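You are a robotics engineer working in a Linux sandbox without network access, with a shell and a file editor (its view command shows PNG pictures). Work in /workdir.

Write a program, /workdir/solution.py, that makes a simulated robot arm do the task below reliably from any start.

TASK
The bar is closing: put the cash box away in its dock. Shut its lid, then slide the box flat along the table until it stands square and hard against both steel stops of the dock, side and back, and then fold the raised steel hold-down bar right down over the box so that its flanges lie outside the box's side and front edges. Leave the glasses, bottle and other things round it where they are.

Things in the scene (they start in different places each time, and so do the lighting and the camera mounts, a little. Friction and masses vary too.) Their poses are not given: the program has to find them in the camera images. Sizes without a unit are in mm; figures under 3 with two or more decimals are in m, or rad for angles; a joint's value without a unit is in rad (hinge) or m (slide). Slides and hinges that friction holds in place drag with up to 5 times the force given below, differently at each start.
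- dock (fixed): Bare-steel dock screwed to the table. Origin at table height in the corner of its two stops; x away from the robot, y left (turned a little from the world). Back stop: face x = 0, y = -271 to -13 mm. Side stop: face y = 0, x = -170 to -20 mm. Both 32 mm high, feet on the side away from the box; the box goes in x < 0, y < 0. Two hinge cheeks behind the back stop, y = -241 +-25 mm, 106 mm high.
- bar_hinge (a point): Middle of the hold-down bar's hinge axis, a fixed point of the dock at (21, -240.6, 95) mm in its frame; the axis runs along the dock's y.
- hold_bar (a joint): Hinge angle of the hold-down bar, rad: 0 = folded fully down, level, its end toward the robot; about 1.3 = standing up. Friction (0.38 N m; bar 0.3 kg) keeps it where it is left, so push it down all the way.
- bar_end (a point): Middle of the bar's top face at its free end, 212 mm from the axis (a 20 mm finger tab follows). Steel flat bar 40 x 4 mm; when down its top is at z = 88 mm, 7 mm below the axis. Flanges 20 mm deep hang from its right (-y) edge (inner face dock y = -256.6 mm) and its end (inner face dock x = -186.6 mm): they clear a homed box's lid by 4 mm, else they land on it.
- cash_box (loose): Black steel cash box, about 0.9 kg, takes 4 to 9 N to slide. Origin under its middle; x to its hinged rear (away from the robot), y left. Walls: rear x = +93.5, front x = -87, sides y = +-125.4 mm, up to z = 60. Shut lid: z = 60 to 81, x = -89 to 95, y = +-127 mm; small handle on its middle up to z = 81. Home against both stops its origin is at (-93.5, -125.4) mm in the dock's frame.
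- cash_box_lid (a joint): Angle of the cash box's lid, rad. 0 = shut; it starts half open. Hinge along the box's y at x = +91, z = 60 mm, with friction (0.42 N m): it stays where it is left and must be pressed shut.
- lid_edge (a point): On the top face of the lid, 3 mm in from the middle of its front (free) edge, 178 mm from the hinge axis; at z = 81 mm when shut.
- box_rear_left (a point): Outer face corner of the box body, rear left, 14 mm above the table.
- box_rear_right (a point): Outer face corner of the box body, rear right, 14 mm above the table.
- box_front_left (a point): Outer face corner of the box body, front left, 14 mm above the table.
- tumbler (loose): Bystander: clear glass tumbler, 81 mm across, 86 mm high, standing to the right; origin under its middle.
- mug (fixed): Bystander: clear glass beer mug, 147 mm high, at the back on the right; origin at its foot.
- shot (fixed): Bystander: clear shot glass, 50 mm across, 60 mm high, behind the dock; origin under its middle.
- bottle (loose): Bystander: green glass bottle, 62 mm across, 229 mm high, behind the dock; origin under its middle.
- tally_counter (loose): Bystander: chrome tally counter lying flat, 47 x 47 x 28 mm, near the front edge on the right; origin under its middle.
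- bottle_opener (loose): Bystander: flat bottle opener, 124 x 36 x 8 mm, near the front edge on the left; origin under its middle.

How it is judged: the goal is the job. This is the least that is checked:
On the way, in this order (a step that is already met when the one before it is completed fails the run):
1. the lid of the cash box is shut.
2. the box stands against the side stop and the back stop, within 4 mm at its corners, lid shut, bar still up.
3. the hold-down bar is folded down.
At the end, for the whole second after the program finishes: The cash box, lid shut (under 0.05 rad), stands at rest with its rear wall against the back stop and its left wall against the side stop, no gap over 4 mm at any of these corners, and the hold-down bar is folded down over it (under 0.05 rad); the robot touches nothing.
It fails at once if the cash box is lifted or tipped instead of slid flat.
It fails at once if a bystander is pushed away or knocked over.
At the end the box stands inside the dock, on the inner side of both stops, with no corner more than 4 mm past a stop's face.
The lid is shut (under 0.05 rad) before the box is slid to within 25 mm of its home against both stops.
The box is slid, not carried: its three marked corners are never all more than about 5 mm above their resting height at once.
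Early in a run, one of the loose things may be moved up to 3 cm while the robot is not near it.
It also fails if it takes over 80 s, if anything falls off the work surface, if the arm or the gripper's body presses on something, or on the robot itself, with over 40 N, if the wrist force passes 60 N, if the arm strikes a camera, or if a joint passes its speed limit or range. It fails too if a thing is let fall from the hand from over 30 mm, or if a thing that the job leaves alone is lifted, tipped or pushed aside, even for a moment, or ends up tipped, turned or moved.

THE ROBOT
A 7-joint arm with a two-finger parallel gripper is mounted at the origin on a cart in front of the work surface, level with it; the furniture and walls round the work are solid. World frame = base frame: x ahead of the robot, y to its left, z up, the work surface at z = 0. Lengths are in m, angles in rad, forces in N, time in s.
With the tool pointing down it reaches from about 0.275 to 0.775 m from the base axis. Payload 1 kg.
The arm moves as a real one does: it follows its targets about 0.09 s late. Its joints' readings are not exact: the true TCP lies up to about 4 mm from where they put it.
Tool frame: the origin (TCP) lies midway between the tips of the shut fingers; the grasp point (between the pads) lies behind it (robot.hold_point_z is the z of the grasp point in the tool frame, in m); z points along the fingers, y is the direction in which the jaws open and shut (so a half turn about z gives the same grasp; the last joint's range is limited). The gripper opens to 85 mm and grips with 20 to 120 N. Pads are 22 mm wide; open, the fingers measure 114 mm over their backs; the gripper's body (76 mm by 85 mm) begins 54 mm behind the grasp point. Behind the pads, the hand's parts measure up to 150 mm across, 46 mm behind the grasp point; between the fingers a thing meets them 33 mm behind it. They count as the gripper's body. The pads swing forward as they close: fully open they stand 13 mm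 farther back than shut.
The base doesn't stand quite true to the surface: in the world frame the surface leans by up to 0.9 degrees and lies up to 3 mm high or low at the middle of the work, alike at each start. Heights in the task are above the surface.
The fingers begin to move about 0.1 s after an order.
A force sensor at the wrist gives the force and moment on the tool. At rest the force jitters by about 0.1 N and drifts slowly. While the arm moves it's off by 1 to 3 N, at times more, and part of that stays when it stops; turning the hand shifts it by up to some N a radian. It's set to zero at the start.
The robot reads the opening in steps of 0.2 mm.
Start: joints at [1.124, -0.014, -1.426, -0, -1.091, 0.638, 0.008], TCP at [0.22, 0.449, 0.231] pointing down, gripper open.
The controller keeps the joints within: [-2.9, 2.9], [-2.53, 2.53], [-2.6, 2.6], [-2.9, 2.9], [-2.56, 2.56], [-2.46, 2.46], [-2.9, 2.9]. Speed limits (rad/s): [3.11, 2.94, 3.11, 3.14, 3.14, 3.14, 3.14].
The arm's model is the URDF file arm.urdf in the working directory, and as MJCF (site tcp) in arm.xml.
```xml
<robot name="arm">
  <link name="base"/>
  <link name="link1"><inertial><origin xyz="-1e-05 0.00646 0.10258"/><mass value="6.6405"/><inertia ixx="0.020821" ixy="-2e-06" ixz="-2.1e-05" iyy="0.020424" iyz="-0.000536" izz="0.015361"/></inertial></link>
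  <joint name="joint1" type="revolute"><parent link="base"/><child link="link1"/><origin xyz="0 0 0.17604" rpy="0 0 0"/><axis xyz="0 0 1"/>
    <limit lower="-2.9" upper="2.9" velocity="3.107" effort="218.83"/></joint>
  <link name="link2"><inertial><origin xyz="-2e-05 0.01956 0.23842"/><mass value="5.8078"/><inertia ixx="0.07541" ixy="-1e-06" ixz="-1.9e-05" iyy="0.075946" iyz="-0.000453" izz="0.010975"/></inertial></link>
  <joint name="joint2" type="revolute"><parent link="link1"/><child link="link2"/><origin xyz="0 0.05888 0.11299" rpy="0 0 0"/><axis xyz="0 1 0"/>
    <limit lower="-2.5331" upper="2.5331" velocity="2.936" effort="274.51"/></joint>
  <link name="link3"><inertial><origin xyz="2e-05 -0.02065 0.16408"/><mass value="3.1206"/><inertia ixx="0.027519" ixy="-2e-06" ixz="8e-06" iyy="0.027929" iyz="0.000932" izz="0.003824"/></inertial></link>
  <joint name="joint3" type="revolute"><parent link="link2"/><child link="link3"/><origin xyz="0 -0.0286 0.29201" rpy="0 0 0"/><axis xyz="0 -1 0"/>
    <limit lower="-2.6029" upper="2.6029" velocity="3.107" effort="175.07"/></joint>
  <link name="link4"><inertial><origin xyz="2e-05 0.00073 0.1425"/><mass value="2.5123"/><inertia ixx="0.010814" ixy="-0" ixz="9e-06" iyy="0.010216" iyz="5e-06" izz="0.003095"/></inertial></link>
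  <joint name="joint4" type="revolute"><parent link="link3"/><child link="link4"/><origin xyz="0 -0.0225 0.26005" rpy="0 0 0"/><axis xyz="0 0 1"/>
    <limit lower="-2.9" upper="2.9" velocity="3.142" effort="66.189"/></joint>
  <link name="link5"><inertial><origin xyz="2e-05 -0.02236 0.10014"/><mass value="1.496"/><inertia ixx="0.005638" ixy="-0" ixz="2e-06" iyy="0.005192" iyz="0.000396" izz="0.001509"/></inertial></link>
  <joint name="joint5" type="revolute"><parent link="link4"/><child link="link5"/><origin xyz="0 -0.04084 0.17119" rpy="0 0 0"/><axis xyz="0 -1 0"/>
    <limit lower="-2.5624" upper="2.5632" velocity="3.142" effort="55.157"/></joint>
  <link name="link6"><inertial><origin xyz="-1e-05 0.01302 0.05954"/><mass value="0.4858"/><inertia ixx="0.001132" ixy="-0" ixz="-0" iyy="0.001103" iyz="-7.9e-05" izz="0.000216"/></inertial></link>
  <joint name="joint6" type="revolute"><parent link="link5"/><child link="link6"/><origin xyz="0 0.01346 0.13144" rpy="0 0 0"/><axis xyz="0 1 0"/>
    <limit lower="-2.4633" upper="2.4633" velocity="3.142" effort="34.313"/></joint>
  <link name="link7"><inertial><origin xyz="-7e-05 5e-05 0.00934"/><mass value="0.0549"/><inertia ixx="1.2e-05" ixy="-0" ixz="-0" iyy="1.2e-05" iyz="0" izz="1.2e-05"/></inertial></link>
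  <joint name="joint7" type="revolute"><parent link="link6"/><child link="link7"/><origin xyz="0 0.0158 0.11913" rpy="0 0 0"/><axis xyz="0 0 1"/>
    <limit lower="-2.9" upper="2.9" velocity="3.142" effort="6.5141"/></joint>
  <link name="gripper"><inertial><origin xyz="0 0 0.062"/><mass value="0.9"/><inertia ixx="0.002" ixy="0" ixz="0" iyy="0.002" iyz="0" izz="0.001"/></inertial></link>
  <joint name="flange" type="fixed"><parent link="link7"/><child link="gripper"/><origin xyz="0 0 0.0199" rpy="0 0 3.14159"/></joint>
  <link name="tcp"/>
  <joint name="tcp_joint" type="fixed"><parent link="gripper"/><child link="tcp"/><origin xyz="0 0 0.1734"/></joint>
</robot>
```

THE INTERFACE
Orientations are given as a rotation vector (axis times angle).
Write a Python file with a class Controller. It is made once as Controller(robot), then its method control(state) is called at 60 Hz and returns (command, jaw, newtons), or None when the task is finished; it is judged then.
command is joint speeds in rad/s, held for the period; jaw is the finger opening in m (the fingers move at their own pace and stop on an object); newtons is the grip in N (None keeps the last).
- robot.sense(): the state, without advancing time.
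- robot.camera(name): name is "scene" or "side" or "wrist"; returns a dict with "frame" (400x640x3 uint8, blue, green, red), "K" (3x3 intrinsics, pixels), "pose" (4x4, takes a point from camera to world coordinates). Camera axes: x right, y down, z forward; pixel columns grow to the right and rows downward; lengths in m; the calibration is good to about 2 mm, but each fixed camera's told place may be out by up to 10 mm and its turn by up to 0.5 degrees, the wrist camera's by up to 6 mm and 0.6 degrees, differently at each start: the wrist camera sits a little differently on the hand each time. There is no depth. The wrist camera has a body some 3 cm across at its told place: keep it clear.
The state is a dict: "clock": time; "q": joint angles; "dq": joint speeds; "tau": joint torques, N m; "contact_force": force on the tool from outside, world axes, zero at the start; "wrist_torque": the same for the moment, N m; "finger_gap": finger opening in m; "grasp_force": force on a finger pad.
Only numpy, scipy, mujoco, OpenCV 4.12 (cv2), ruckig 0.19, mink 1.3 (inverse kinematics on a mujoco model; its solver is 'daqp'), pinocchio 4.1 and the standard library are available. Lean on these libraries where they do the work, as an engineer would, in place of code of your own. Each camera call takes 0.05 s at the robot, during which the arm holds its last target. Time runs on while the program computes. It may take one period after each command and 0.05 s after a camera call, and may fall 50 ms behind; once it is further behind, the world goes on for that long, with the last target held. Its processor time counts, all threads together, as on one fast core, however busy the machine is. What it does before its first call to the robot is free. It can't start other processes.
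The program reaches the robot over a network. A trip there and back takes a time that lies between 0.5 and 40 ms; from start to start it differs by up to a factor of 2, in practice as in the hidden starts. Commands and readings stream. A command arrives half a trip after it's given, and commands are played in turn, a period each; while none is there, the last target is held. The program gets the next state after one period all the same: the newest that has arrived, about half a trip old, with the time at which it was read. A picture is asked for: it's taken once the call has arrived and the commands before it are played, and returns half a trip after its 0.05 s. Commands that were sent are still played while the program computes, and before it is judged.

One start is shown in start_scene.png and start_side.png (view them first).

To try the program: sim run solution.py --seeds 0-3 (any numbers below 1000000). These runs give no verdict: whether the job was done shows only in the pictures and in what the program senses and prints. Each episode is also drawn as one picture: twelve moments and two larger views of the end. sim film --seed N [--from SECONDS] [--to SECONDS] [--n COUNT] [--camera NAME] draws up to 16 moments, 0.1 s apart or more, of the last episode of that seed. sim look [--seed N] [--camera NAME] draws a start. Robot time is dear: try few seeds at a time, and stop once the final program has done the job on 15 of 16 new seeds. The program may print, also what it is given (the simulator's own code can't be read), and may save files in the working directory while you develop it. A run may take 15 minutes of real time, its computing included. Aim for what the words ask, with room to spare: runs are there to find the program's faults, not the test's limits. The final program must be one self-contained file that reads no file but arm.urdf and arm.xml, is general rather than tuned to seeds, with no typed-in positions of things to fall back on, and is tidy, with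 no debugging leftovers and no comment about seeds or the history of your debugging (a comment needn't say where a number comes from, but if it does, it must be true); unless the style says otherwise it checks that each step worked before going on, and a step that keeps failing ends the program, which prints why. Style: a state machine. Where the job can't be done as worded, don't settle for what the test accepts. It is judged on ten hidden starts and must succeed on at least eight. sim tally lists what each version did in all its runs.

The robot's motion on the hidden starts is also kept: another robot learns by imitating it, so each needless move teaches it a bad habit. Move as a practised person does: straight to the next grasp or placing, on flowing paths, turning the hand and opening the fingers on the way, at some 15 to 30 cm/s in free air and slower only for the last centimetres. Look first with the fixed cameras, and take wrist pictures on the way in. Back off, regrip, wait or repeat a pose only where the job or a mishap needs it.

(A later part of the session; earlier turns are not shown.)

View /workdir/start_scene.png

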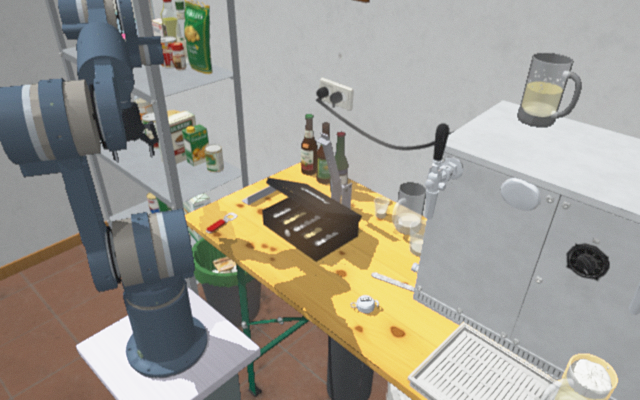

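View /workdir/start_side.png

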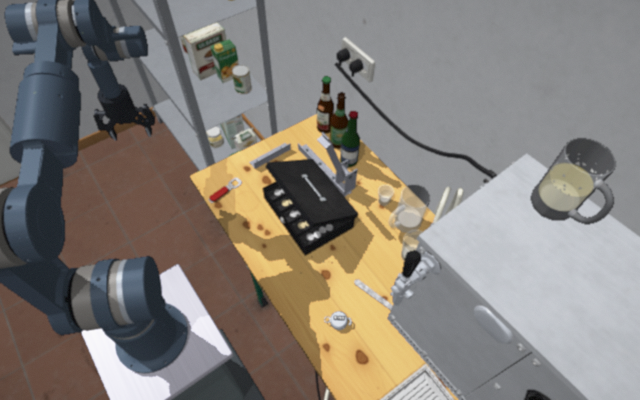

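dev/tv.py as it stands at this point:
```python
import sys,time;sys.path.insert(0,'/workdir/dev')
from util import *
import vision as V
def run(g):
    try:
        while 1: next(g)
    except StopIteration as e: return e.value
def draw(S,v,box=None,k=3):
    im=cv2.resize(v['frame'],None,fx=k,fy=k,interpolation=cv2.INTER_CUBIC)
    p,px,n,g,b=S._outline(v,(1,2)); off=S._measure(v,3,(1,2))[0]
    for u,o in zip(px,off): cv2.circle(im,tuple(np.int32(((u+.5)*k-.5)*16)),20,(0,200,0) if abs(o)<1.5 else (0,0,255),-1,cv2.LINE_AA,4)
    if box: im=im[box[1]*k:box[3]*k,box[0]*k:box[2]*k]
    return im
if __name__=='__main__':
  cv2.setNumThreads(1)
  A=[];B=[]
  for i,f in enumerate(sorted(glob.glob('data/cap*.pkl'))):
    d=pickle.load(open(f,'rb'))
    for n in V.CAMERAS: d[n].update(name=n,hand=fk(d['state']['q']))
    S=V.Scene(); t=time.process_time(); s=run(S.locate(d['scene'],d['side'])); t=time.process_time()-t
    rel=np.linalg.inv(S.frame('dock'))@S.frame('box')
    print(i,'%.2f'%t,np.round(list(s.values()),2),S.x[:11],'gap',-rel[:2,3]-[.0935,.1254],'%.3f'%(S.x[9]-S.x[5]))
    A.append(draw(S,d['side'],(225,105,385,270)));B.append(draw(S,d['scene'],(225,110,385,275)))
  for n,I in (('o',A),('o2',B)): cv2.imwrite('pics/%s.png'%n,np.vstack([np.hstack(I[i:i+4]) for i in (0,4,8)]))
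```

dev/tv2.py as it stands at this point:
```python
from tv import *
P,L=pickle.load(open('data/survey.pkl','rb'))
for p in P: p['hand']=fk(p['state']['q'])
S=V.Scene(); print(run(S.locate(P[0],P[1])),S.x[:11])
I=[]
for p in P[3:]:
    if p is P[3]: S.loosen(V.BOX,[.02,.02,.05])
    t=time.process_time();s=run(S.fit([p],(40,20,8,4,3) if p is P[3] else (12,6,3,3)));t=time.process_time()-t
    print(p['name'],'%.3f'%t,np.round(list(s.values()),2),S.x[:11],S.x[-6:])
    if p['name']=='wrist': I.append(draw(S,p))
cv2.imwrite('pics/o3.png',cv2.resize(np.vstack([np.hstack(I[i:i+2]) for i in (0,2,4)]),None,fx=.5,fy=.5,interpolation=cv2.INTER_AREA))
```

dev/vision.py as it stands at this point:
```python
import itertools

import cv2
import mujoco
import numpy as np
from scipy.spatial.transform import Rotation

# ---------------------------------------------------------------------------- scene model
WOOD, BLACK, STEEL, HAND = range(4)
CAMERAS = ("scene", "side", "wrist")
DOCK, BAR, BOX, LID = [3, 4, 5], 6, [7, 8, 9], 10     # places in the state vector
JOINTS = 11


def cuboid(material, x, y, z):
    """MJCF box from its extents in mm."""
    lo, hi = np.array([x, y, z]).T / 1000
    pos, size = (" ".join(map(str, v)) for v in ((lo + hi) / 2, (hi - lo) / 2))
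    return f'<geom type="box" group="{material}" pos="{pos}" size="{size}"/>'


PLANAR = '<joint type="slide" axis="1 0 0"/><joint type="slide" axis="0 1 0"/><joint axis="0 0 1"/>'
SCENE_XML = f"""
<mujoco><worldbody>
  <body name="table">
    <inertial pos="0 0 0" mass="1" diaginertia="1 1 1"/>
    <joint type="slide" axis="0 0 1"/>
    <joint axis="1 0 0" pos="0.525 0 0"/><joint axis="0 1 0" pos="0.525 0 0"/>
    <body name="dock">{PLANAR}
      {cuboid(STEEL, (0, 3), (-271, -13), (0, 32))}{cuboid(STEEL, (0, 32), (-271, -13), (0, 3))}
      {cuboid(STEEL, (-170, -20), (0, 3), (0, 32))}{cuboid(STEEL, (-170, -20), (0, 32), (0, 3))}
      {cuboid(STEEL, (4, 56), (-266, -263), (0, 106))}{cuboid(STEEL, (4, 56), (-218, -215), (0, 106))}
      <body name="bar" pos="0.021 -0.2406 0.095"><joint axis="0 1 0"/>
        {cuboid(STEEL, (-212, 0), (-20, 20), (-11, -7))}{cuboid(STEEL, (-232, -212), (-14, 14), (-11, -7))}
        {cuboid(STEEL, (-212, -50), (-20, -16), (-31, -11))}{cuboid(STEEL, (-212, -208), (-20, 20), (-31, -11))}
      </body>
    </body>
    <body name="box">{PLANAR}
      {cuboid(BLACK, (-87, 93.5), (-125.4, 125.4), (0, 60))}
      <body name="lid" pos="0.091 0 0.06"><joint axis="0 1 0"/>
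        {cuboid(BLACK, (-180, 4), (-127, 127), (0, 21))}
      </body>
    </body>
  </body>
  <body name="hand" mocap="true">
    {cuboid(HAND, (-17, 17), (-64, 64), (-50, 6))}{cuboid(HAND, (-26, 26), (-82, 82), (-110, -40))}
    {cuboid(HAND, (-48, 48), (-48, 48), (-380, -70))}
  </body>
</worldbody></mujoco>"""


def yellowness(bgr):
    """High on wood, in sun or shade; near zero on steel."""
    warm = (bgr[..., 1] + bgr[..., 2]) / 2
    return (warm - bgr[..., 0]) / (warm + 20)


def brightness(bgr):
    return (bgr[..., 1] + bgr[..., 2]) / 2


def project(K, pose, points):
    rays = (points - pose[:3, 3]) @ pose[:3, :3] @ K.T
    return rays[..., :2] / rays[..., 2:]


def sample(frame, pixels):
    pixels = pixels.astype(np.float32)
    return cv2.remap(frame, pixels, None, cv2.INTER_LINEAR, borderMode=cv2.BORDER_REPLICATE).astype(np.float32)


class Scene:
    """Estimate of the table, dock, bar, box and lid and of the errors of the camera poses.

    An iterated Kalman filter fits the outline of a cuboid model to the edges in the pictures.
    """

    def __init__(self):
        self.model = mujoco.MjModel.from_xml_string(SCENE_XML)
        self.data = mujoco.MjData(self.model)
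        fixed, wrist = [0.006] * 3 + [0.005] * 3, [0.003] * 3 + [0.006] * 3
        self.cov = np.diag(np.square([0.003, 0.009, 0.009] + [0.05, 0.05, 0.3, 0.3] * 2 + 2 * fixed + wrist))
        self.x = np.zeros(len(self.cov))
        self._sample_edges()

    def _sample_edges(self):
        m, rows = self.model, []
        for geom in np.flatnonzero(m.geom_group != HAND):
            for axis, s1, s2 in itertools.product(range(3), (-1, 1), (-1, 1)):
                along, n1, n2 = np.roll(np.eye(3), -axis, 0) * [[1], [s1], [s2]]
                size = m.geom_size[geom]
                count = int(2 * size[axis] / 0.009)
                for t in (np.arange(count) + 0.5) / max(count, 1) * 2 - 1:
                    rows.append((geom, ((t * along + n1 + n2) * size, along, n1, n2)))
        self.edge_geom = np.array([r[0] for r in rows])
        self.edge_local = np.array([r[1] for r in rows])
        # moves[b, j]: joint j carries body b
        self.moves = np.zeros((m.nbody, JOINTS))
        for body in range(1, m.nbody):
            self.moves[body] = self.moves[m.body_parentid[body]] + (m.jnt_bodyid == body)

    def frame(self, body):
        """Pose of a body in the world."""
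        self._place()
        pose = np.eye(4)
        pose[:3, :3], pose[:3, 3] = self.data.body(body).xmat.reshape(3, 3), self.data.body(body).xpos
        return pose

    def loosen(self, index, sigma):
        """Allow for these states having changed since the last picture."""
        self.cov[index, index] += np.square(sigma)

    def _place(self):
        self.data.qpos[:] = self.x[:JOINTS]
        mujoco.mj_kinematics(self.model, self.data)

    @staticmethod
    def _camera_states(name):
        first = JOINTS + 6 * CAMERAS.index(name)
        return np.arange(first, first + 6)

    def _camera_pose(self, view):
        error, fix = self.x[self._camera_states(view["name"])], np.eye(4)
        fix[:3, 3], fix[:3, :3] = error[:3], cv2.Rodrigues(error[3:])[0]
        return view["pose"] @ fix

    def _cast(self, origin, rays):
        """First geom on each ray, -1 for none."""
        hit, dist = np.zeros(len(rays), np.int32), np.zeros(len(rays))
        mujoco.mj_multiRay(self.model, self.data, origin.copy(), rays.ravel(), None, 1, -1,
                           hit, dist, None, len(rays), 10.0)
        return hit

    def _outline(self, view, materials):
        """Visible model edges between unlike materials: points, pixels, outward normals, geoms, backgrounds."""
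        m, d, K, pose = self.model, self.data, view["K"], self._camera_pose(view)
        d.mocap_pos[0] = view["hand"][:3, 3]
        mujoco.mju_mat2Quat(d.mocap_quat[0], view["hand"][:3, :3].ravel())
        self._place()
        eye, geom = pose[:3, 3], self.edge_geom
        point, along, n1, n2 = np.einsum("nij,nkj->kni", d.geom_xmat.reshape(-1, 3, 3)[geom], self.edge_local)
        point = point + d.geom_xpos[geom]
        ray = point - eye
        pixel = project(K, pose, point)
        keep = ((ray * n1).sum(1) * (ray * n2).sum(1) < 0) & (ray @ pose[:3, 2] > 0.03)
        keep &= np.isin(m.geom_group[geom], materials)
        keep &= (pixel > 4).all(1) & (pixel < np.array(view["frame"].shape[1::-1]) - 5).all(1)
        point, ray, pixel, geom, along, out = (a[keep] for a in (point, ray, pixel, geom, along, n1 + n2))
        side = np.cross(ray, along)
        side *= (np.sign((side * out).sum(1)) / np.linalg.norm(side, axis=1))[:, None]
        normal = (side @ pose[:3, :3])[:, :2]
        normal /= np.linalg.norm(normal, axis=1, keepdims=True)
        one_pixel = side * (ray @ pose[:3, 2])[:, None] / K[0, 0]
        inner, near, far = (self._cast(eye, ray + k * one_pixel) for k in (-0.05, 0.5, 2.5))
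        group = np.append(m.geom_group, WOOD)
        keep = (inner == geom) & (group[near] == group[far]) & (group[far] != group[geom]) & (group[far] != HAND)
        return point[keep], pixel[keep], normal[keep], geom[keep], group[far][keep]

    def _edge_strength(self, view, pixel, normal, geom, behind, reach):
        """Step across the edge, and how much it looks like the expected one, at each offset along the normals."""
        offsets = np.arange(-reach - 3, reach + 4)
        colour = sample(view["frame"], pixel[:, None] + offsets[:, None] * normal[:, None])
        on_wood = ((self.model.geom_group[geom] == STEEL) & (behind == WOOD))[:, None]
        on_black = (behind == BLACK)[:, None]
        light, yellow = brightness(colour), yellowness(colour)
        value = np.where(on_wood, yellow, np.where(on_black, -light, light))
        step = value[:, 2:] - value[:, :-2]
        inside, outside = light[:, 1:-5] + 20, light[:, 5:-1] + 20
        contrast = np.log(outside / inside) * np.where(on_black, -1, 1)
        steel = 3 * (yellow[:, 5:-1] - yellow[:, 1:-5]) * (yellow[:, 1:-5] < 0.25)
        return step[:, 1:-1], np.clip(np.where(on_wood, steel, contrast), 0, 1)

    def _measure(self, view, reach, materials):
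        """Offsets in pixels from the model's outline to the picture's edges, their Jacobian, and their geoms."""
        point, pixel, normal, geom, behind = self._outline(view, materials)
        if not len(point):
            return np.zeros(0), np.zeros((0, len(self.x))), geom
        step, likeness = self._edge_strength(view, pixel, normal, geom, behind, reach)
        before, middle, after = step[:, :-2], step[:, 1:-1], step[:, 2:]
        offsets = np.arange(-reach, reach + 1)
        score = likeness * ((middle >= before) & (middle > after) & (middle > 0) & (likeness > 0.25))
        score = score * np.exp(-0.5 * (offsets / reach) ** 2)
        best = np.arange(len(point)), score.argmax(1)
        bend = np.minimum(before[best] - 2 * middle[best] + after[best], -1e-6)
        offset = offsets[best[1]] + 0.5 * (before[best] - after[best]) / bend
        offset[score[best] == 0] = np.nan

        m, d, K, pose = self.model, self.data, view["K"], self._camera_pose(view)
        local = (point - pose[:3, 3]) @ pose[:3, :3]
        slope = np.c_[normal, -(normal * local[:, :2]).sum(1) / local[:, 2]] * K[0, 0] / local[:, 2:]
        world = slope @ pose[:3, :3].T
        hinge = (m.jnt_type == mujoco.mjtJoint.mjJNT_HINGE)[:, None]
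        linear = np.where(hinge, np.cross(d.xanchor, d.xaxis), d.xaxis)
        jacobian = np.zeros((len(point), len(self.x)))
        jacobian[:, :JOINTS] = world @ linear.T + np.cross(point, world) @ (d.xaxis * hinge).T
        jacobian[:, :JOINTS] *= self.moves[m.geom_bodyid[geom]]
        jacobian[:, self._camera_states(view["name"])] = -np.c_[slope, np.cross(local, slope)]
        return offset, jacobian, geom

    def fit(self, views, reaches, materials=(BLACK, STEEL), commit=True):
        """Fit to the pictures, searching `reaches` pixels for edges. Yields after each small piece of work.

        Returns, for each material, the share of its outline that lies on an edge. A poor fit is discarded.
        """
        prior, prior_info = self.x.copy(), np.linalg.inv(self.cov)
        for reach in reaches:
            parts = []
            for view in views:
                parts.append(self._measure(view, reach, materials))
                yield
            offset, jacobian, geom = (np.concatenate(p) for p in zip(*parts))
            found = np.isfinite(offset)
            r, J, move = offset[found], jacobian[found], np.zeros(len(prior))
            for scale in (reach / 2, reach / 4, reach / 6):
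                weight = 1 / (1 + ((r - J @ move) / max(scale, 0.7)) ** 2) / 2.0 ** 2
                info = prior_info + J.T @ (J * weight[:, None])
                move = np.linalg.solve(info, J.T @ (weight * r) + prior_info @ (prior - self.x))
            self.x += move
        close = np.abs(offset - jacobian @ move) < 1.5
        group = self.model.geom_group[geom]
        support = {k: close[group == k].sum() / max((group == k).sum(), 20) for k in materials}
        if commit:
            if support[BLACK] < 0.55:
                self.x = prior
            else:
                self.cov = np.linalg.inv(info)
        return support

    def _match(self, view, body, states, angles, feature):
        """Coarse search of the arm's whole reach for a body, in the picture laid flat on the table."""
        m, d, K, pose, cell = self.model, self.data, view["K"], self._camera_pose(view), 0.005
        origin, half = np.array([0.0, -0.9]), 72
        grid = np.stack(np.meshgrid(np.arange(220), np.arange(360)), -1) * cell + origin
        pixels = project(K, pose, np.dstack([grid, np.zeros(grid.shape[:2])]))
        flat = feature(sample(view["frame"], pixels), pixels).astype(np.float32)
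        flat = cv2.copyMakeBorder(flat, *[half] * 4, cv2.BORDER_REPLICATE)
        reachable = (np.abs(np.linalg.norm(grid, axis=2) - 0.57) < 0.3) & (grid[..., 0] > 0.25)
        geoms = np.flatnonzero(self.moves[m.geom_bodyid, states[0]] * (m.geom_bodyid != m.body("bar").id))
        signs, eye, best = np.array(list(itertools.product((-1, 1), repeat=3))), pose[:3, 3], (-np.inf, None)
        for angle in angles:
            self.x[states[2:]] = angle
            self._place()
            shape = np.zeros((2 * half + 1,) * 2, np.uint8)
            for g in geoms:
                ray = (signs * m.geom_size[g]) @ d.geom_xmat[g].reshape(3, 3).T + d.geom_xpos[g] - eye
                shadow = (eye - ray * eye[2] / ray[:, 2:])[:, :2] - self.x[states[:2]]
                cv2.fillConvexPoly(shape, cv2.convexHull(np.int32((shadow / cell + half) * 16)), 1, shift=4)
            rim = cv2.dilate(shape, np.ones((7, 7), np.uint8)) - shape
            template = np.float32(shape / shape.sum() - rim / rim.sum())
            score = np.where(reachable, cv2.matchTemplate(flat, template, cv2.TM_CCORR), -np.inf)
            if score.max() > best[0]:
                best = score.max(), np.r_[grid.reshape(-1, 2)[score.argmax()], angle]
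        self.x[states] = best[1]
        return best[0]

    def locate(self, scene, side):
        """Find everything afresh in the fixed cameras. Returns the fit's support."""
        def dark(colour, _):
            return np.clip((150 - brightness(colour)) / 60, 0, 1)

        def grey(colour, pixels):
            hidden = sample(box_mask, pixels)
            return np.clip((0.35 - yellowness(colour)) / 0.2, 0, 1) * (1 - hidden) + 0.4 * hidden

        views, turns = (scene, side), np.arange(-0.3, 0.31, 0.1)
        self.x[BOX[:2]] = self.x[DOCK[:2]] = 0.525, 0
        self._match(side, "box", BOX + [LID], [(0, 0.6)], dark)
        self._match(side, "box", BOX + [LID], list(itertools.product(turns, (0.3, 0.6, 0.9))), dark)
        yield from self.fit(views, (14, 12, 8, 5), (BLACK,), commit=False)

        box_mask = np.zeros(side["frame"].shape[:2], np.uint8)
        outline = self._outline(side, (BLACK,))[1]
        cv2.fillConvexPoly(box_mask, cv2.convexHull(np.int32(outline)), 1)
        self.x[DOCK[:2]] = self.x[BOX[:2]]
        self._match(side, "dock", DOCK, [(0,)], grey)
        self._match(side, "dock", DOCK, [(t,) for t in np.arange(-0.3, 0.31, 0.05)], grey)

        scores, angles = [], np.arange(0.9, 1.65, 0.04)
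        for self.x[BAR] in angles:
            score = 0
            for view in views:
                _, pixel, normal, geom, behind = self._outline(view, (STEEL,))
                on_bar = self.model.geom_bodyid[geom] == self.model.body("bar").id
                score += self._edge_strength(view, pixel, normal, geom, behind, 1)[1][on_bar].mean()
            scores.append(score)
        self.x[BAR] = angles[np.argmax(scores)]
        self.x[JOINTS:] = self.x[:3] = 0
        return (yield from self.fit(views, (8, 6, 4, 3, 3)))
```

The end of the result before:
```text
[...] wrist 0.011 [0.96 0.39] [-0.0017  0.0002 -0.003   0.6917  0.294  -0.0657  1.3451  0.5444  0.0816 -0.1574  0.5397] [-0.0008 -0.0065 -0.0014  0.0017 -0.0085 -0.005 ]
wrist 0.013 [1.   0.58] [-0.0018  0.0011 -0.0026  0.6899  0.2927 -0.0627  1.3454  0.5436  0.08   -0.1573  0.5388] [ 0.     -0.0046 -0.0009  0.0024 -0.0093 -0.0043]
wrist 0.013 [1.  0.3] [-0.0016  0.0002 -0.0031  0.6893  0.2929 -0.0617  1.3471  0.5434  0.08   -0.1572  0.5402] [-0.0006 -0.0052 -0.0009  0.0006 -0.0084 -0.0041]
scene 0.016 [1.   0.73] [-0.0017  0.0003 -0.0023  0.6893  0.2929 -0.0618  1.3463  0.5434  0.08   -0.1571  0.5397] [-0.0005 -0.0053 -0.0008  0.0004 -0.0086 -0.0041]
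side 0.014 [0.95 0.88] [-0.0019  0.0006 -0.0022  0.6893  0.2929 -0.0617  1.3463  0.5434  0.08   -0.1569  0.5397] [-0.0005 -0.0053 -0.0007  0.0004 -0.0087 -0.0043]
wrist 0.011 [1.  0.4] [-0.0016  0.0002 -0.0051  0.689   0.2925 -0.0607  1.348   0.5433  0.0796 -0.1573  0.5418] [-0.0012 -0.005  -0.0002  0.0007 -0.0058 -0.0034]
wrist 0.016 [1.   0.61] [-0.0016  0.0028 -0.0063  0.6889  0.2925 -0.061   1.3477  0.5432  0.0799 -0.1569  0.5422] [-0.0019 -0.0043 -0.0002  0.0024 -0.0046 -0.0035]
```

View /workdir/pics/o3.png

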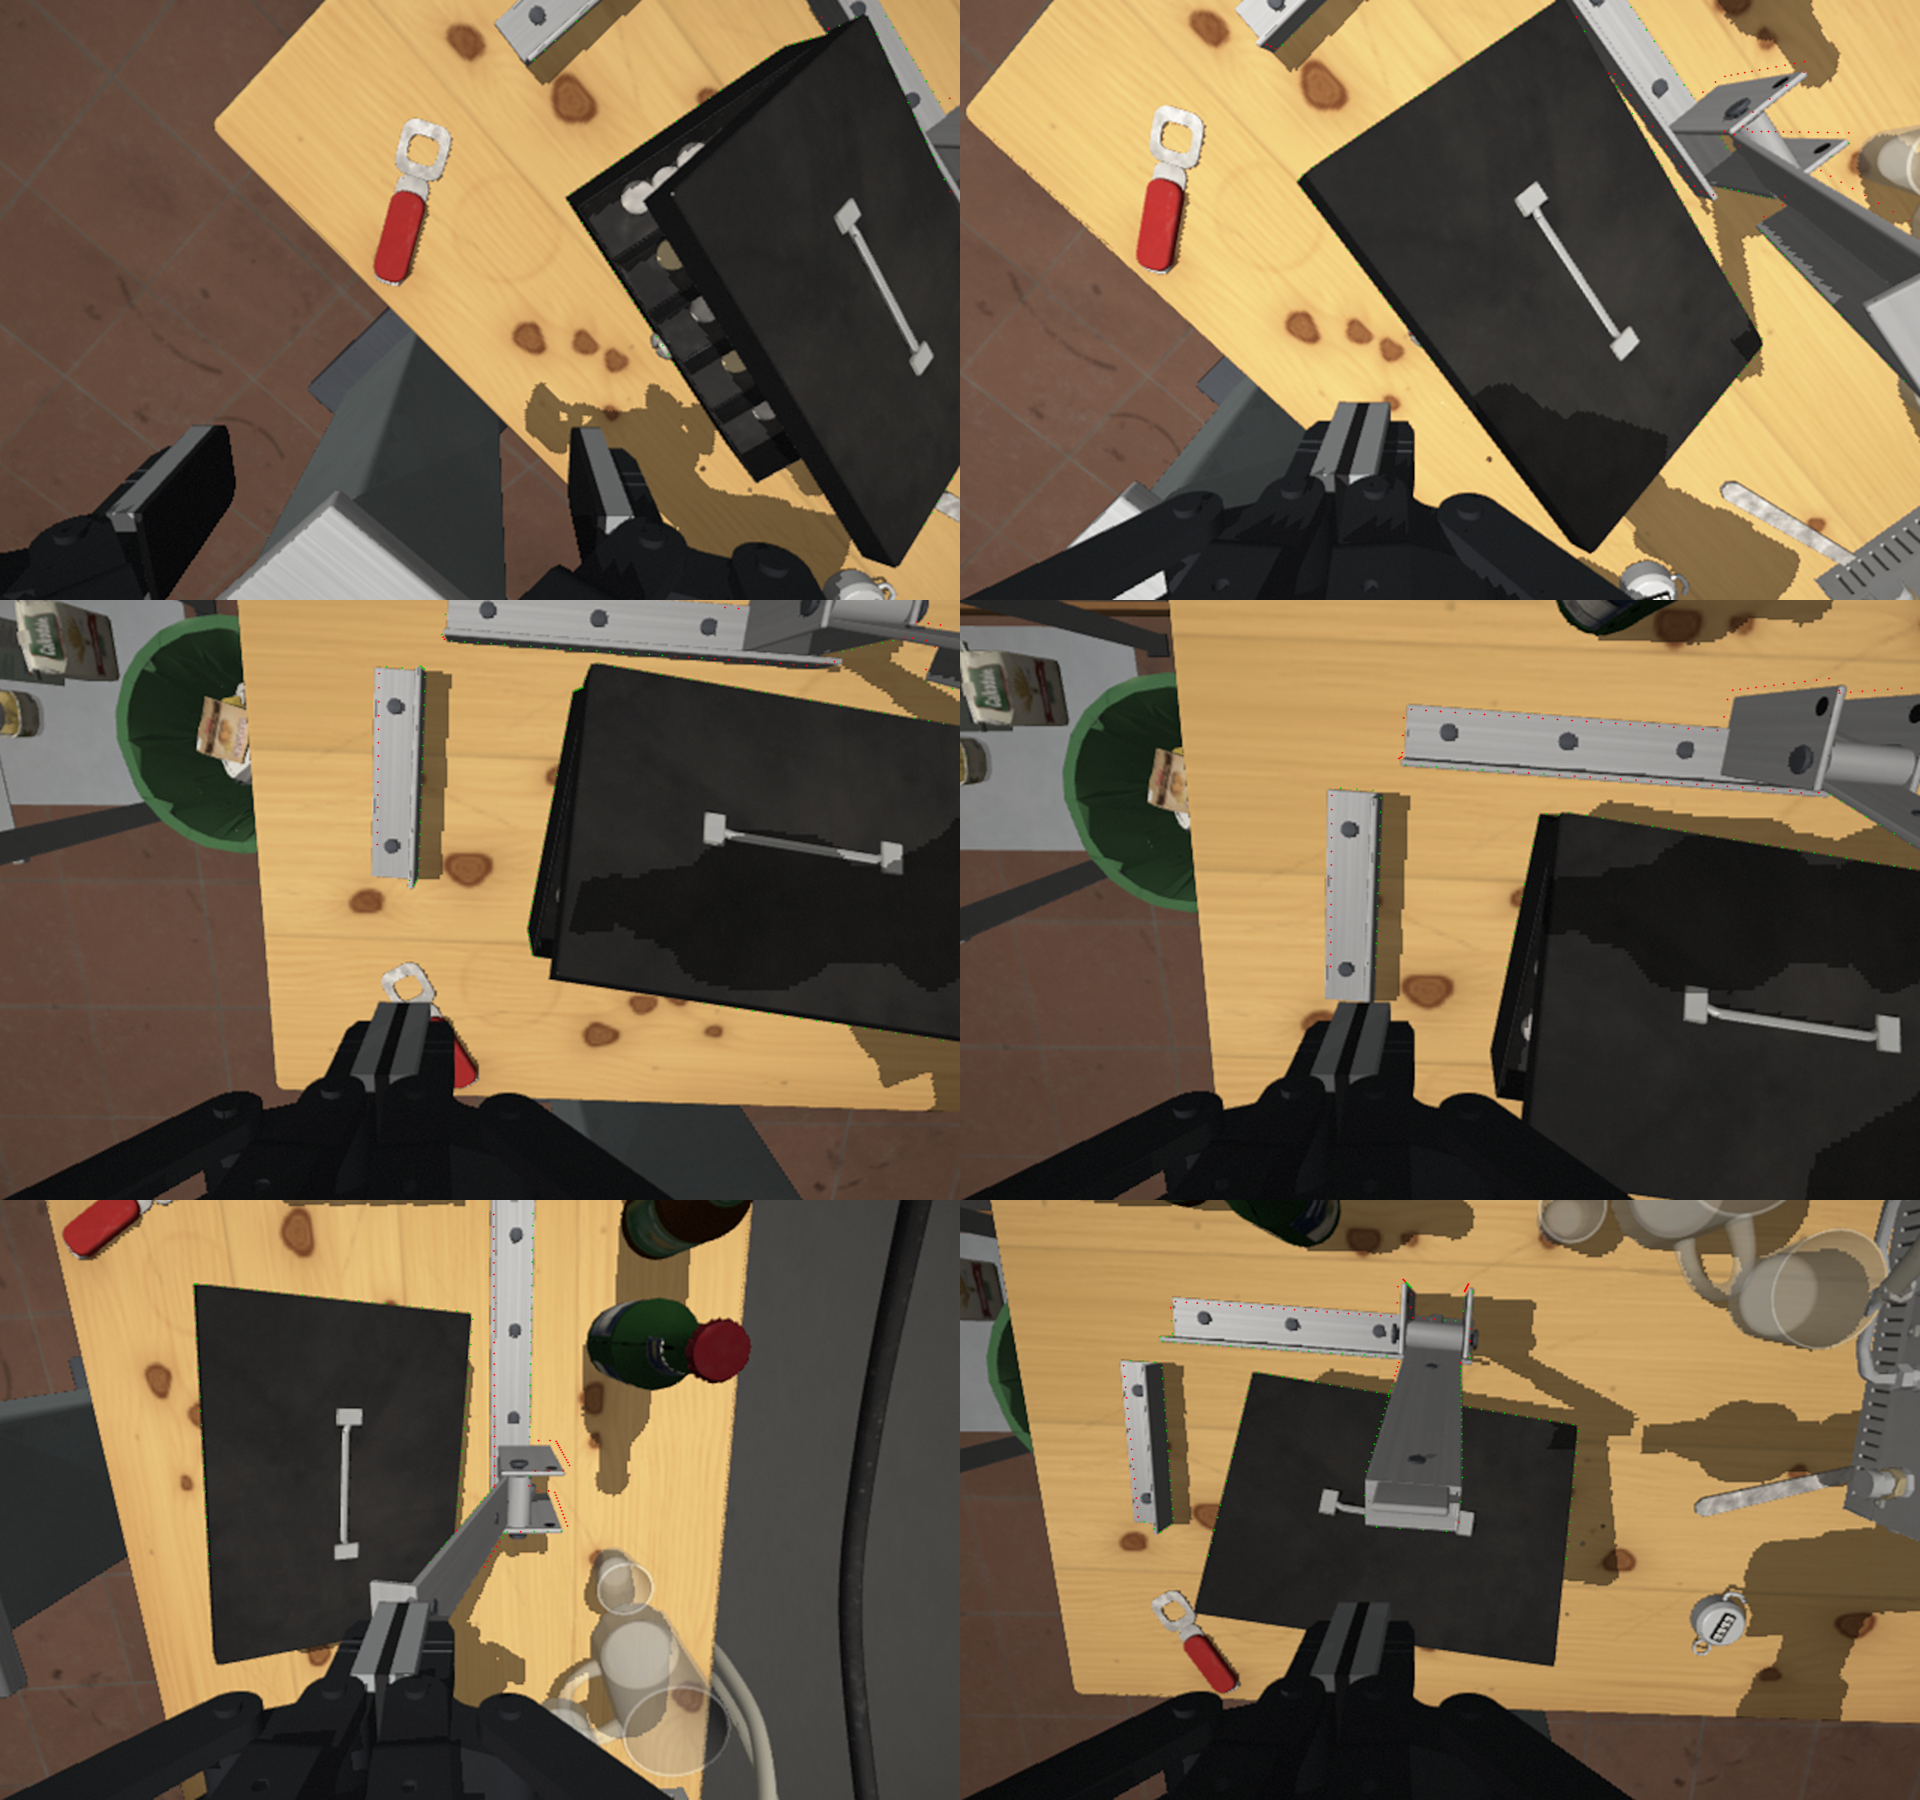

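```bash
cd /workdir; cat > dev/geo.py <<'E'
from tv import *
P,L=pickle.load(open('data/survey.pkl','rb'))
for p in P: p['hand']=fk(p['state']['q'])
src=open('dev/vision.py').read()
def build(foot=36,th=3,c0=4,c1=50,fl=-40,cy0=22,cy1=25,tab=14):
    s=src.replace('(0, 32), (-271, -13), (0, 3)',f'(0, {foot}), (-271, -13), (0, {th})').replace('(0, 32), (0, 3))',f'(0, {foot}), (0, {th}))')
    s=s.replace('(4, 56), (-266, -263)',f'({c0},{c1}),({-240.6-cy1},{-240.6-cy0})').replace('(4, 56), (-218, -215)',f'({c0},{c1}),({-240.6+cy0},{-240.6+cy1})').replace('(-212, -50)',f'(-212,{fl})')
    g={};exec(s,g);return g['Scene']()
S=V.Scene(); run(S.locate(P[0],P[1])); x0=None
S=build(); run(S.locate(P[0],P[1])); run(S.fit([P[3]],(30,15,8,4)));run(S.fit(P[4:],(12,8,4,3,3))); x0=S.x.copy(); print(x0)
W=[p for p in P[3:] if p['name']=='wrist']
def cost(**k):
    S=build(**k); S.x=x0.copy(); run(S.fit(W+P[:2],(4,3,3)))
    r=np.concatenate([S._measure(w,4,(1,2))[0] for w in W]); r[~np.isfinite(r)]=3
    return np.mean(np.minimum(r**2,4))
best=dict(foot=36,th=3,c0=4,c1=50,fl=-40,cy0=22,cy1=25)
for it in range(2):
  for k,rg in dict(foot=range(33,39),c1=range(46,55),c0=(0,2,3,4,6,8),th=(2,3,4,5),fl=(-25,-30,-35,-40,-45,-50),cy1=(24,25,26)).items():
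    c=[cost(**{**best,k:v}) for v in rg]; best[k]=list(rg)[int(np.argmin(c))]; print(k,list(rg),np.round(c,3))
print(best)
S=build(**best); S.x=x0.copy(); print(run(S.fit(W+P[:2],(4,3,3))),S.x)
I=[draw(S,w,None,2) for w in (W[1],W[3],W[4],W[5])]
cv2.imwrite('pics/o3.png',cv2.resize(np.vstack([np.hstack(I[i:i+2]) for i in (0,2)]),None,fx=.75,fy=.75,interpolation=cv2.INTER_AREA))
E
python dev/geo.py
```

View /workdir/pics/o3.png

```text
[-0.0003 -0.0004  0.0087  0.6878  0.2911 -0.0664  1.3416  0.5424  0.0794 -0.1585  0.5283  0.0045  0.0045 -0.0131 -0.0012  0.005  -0.0017 -0.0013
  0.0083 -0.0132 -0.0056  0.0023  0.0019 -0.0022 -0.0057  0.0003 -0.0009 -0.0031 -0.0017]
foot [33, 34, 35, 36, 37, 38] [1.131 0.848 0.691 0.666 0.783 1.056]
c1 [46, 47, 48, 49, 50, 51, 52, 53, 54] [0.742 0.742 0.723 0.713 0.666 0.623 0.591 0.516 0.495]
c0 [0, 2, 3, 4, 6, 8] [0.511 0.51  0.504 0.495 0.475 0.449]
th [2, 3, 4, 5] [0.459 0.449 0.452 0.465]
fl [-25, -30, -35, -40, -45, -50] [0.462 0.46  0.454 0.449 0.446 0.429]
cy1 [24, 25, 26] [0.402 0.429 0.484]
foot [33, 34, 35, 36, 37, 38] [0.901 0.641 0.435 0.402 0.507 0.737]
c1 [46, 47, 48, 49, 50, 51, 52, 53, 54] [0.679 0.681 0.684 0.694 0.673 0.613 0.556 0.465 0.402]
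c0 [0, 2, 3, 4, 6, 8] [0.464 0.451 0.449 0.437 0.396 0.402]
th [2, 3, 4, 5] [0.403 0.396 0.402 0.422]
fl [-25, -30, -35, -40, -45, -50] [0.426 0.422 0.422 0.417 0.415 0.396]
cy1 [24, 25, 26] [0.396 0.453 0.529]
{'foot': 36, 'th': 3, 'c0': 6, 'c1': 54, 'fl': -50, 'cy0': 22, 'cy1': 24}
{1: np.float64(0.9785478547854786), 2: np.float64(0.9215456674473068)} [-0.0007 -0.0009  0.0063  0.6881  0.2903 -0.0694  1.348   0.5427  0.0791 -0.1591  0.5315  0.0045  0.005  -0.0165 -0.0011  0.0056 -0.002  -0.0018
  0.0086 -0.0162 -0.0056  0.0033  0.0025 -0.0018 -0.006   0.0007 -0.0012 -0.0032 -0.0015]
```

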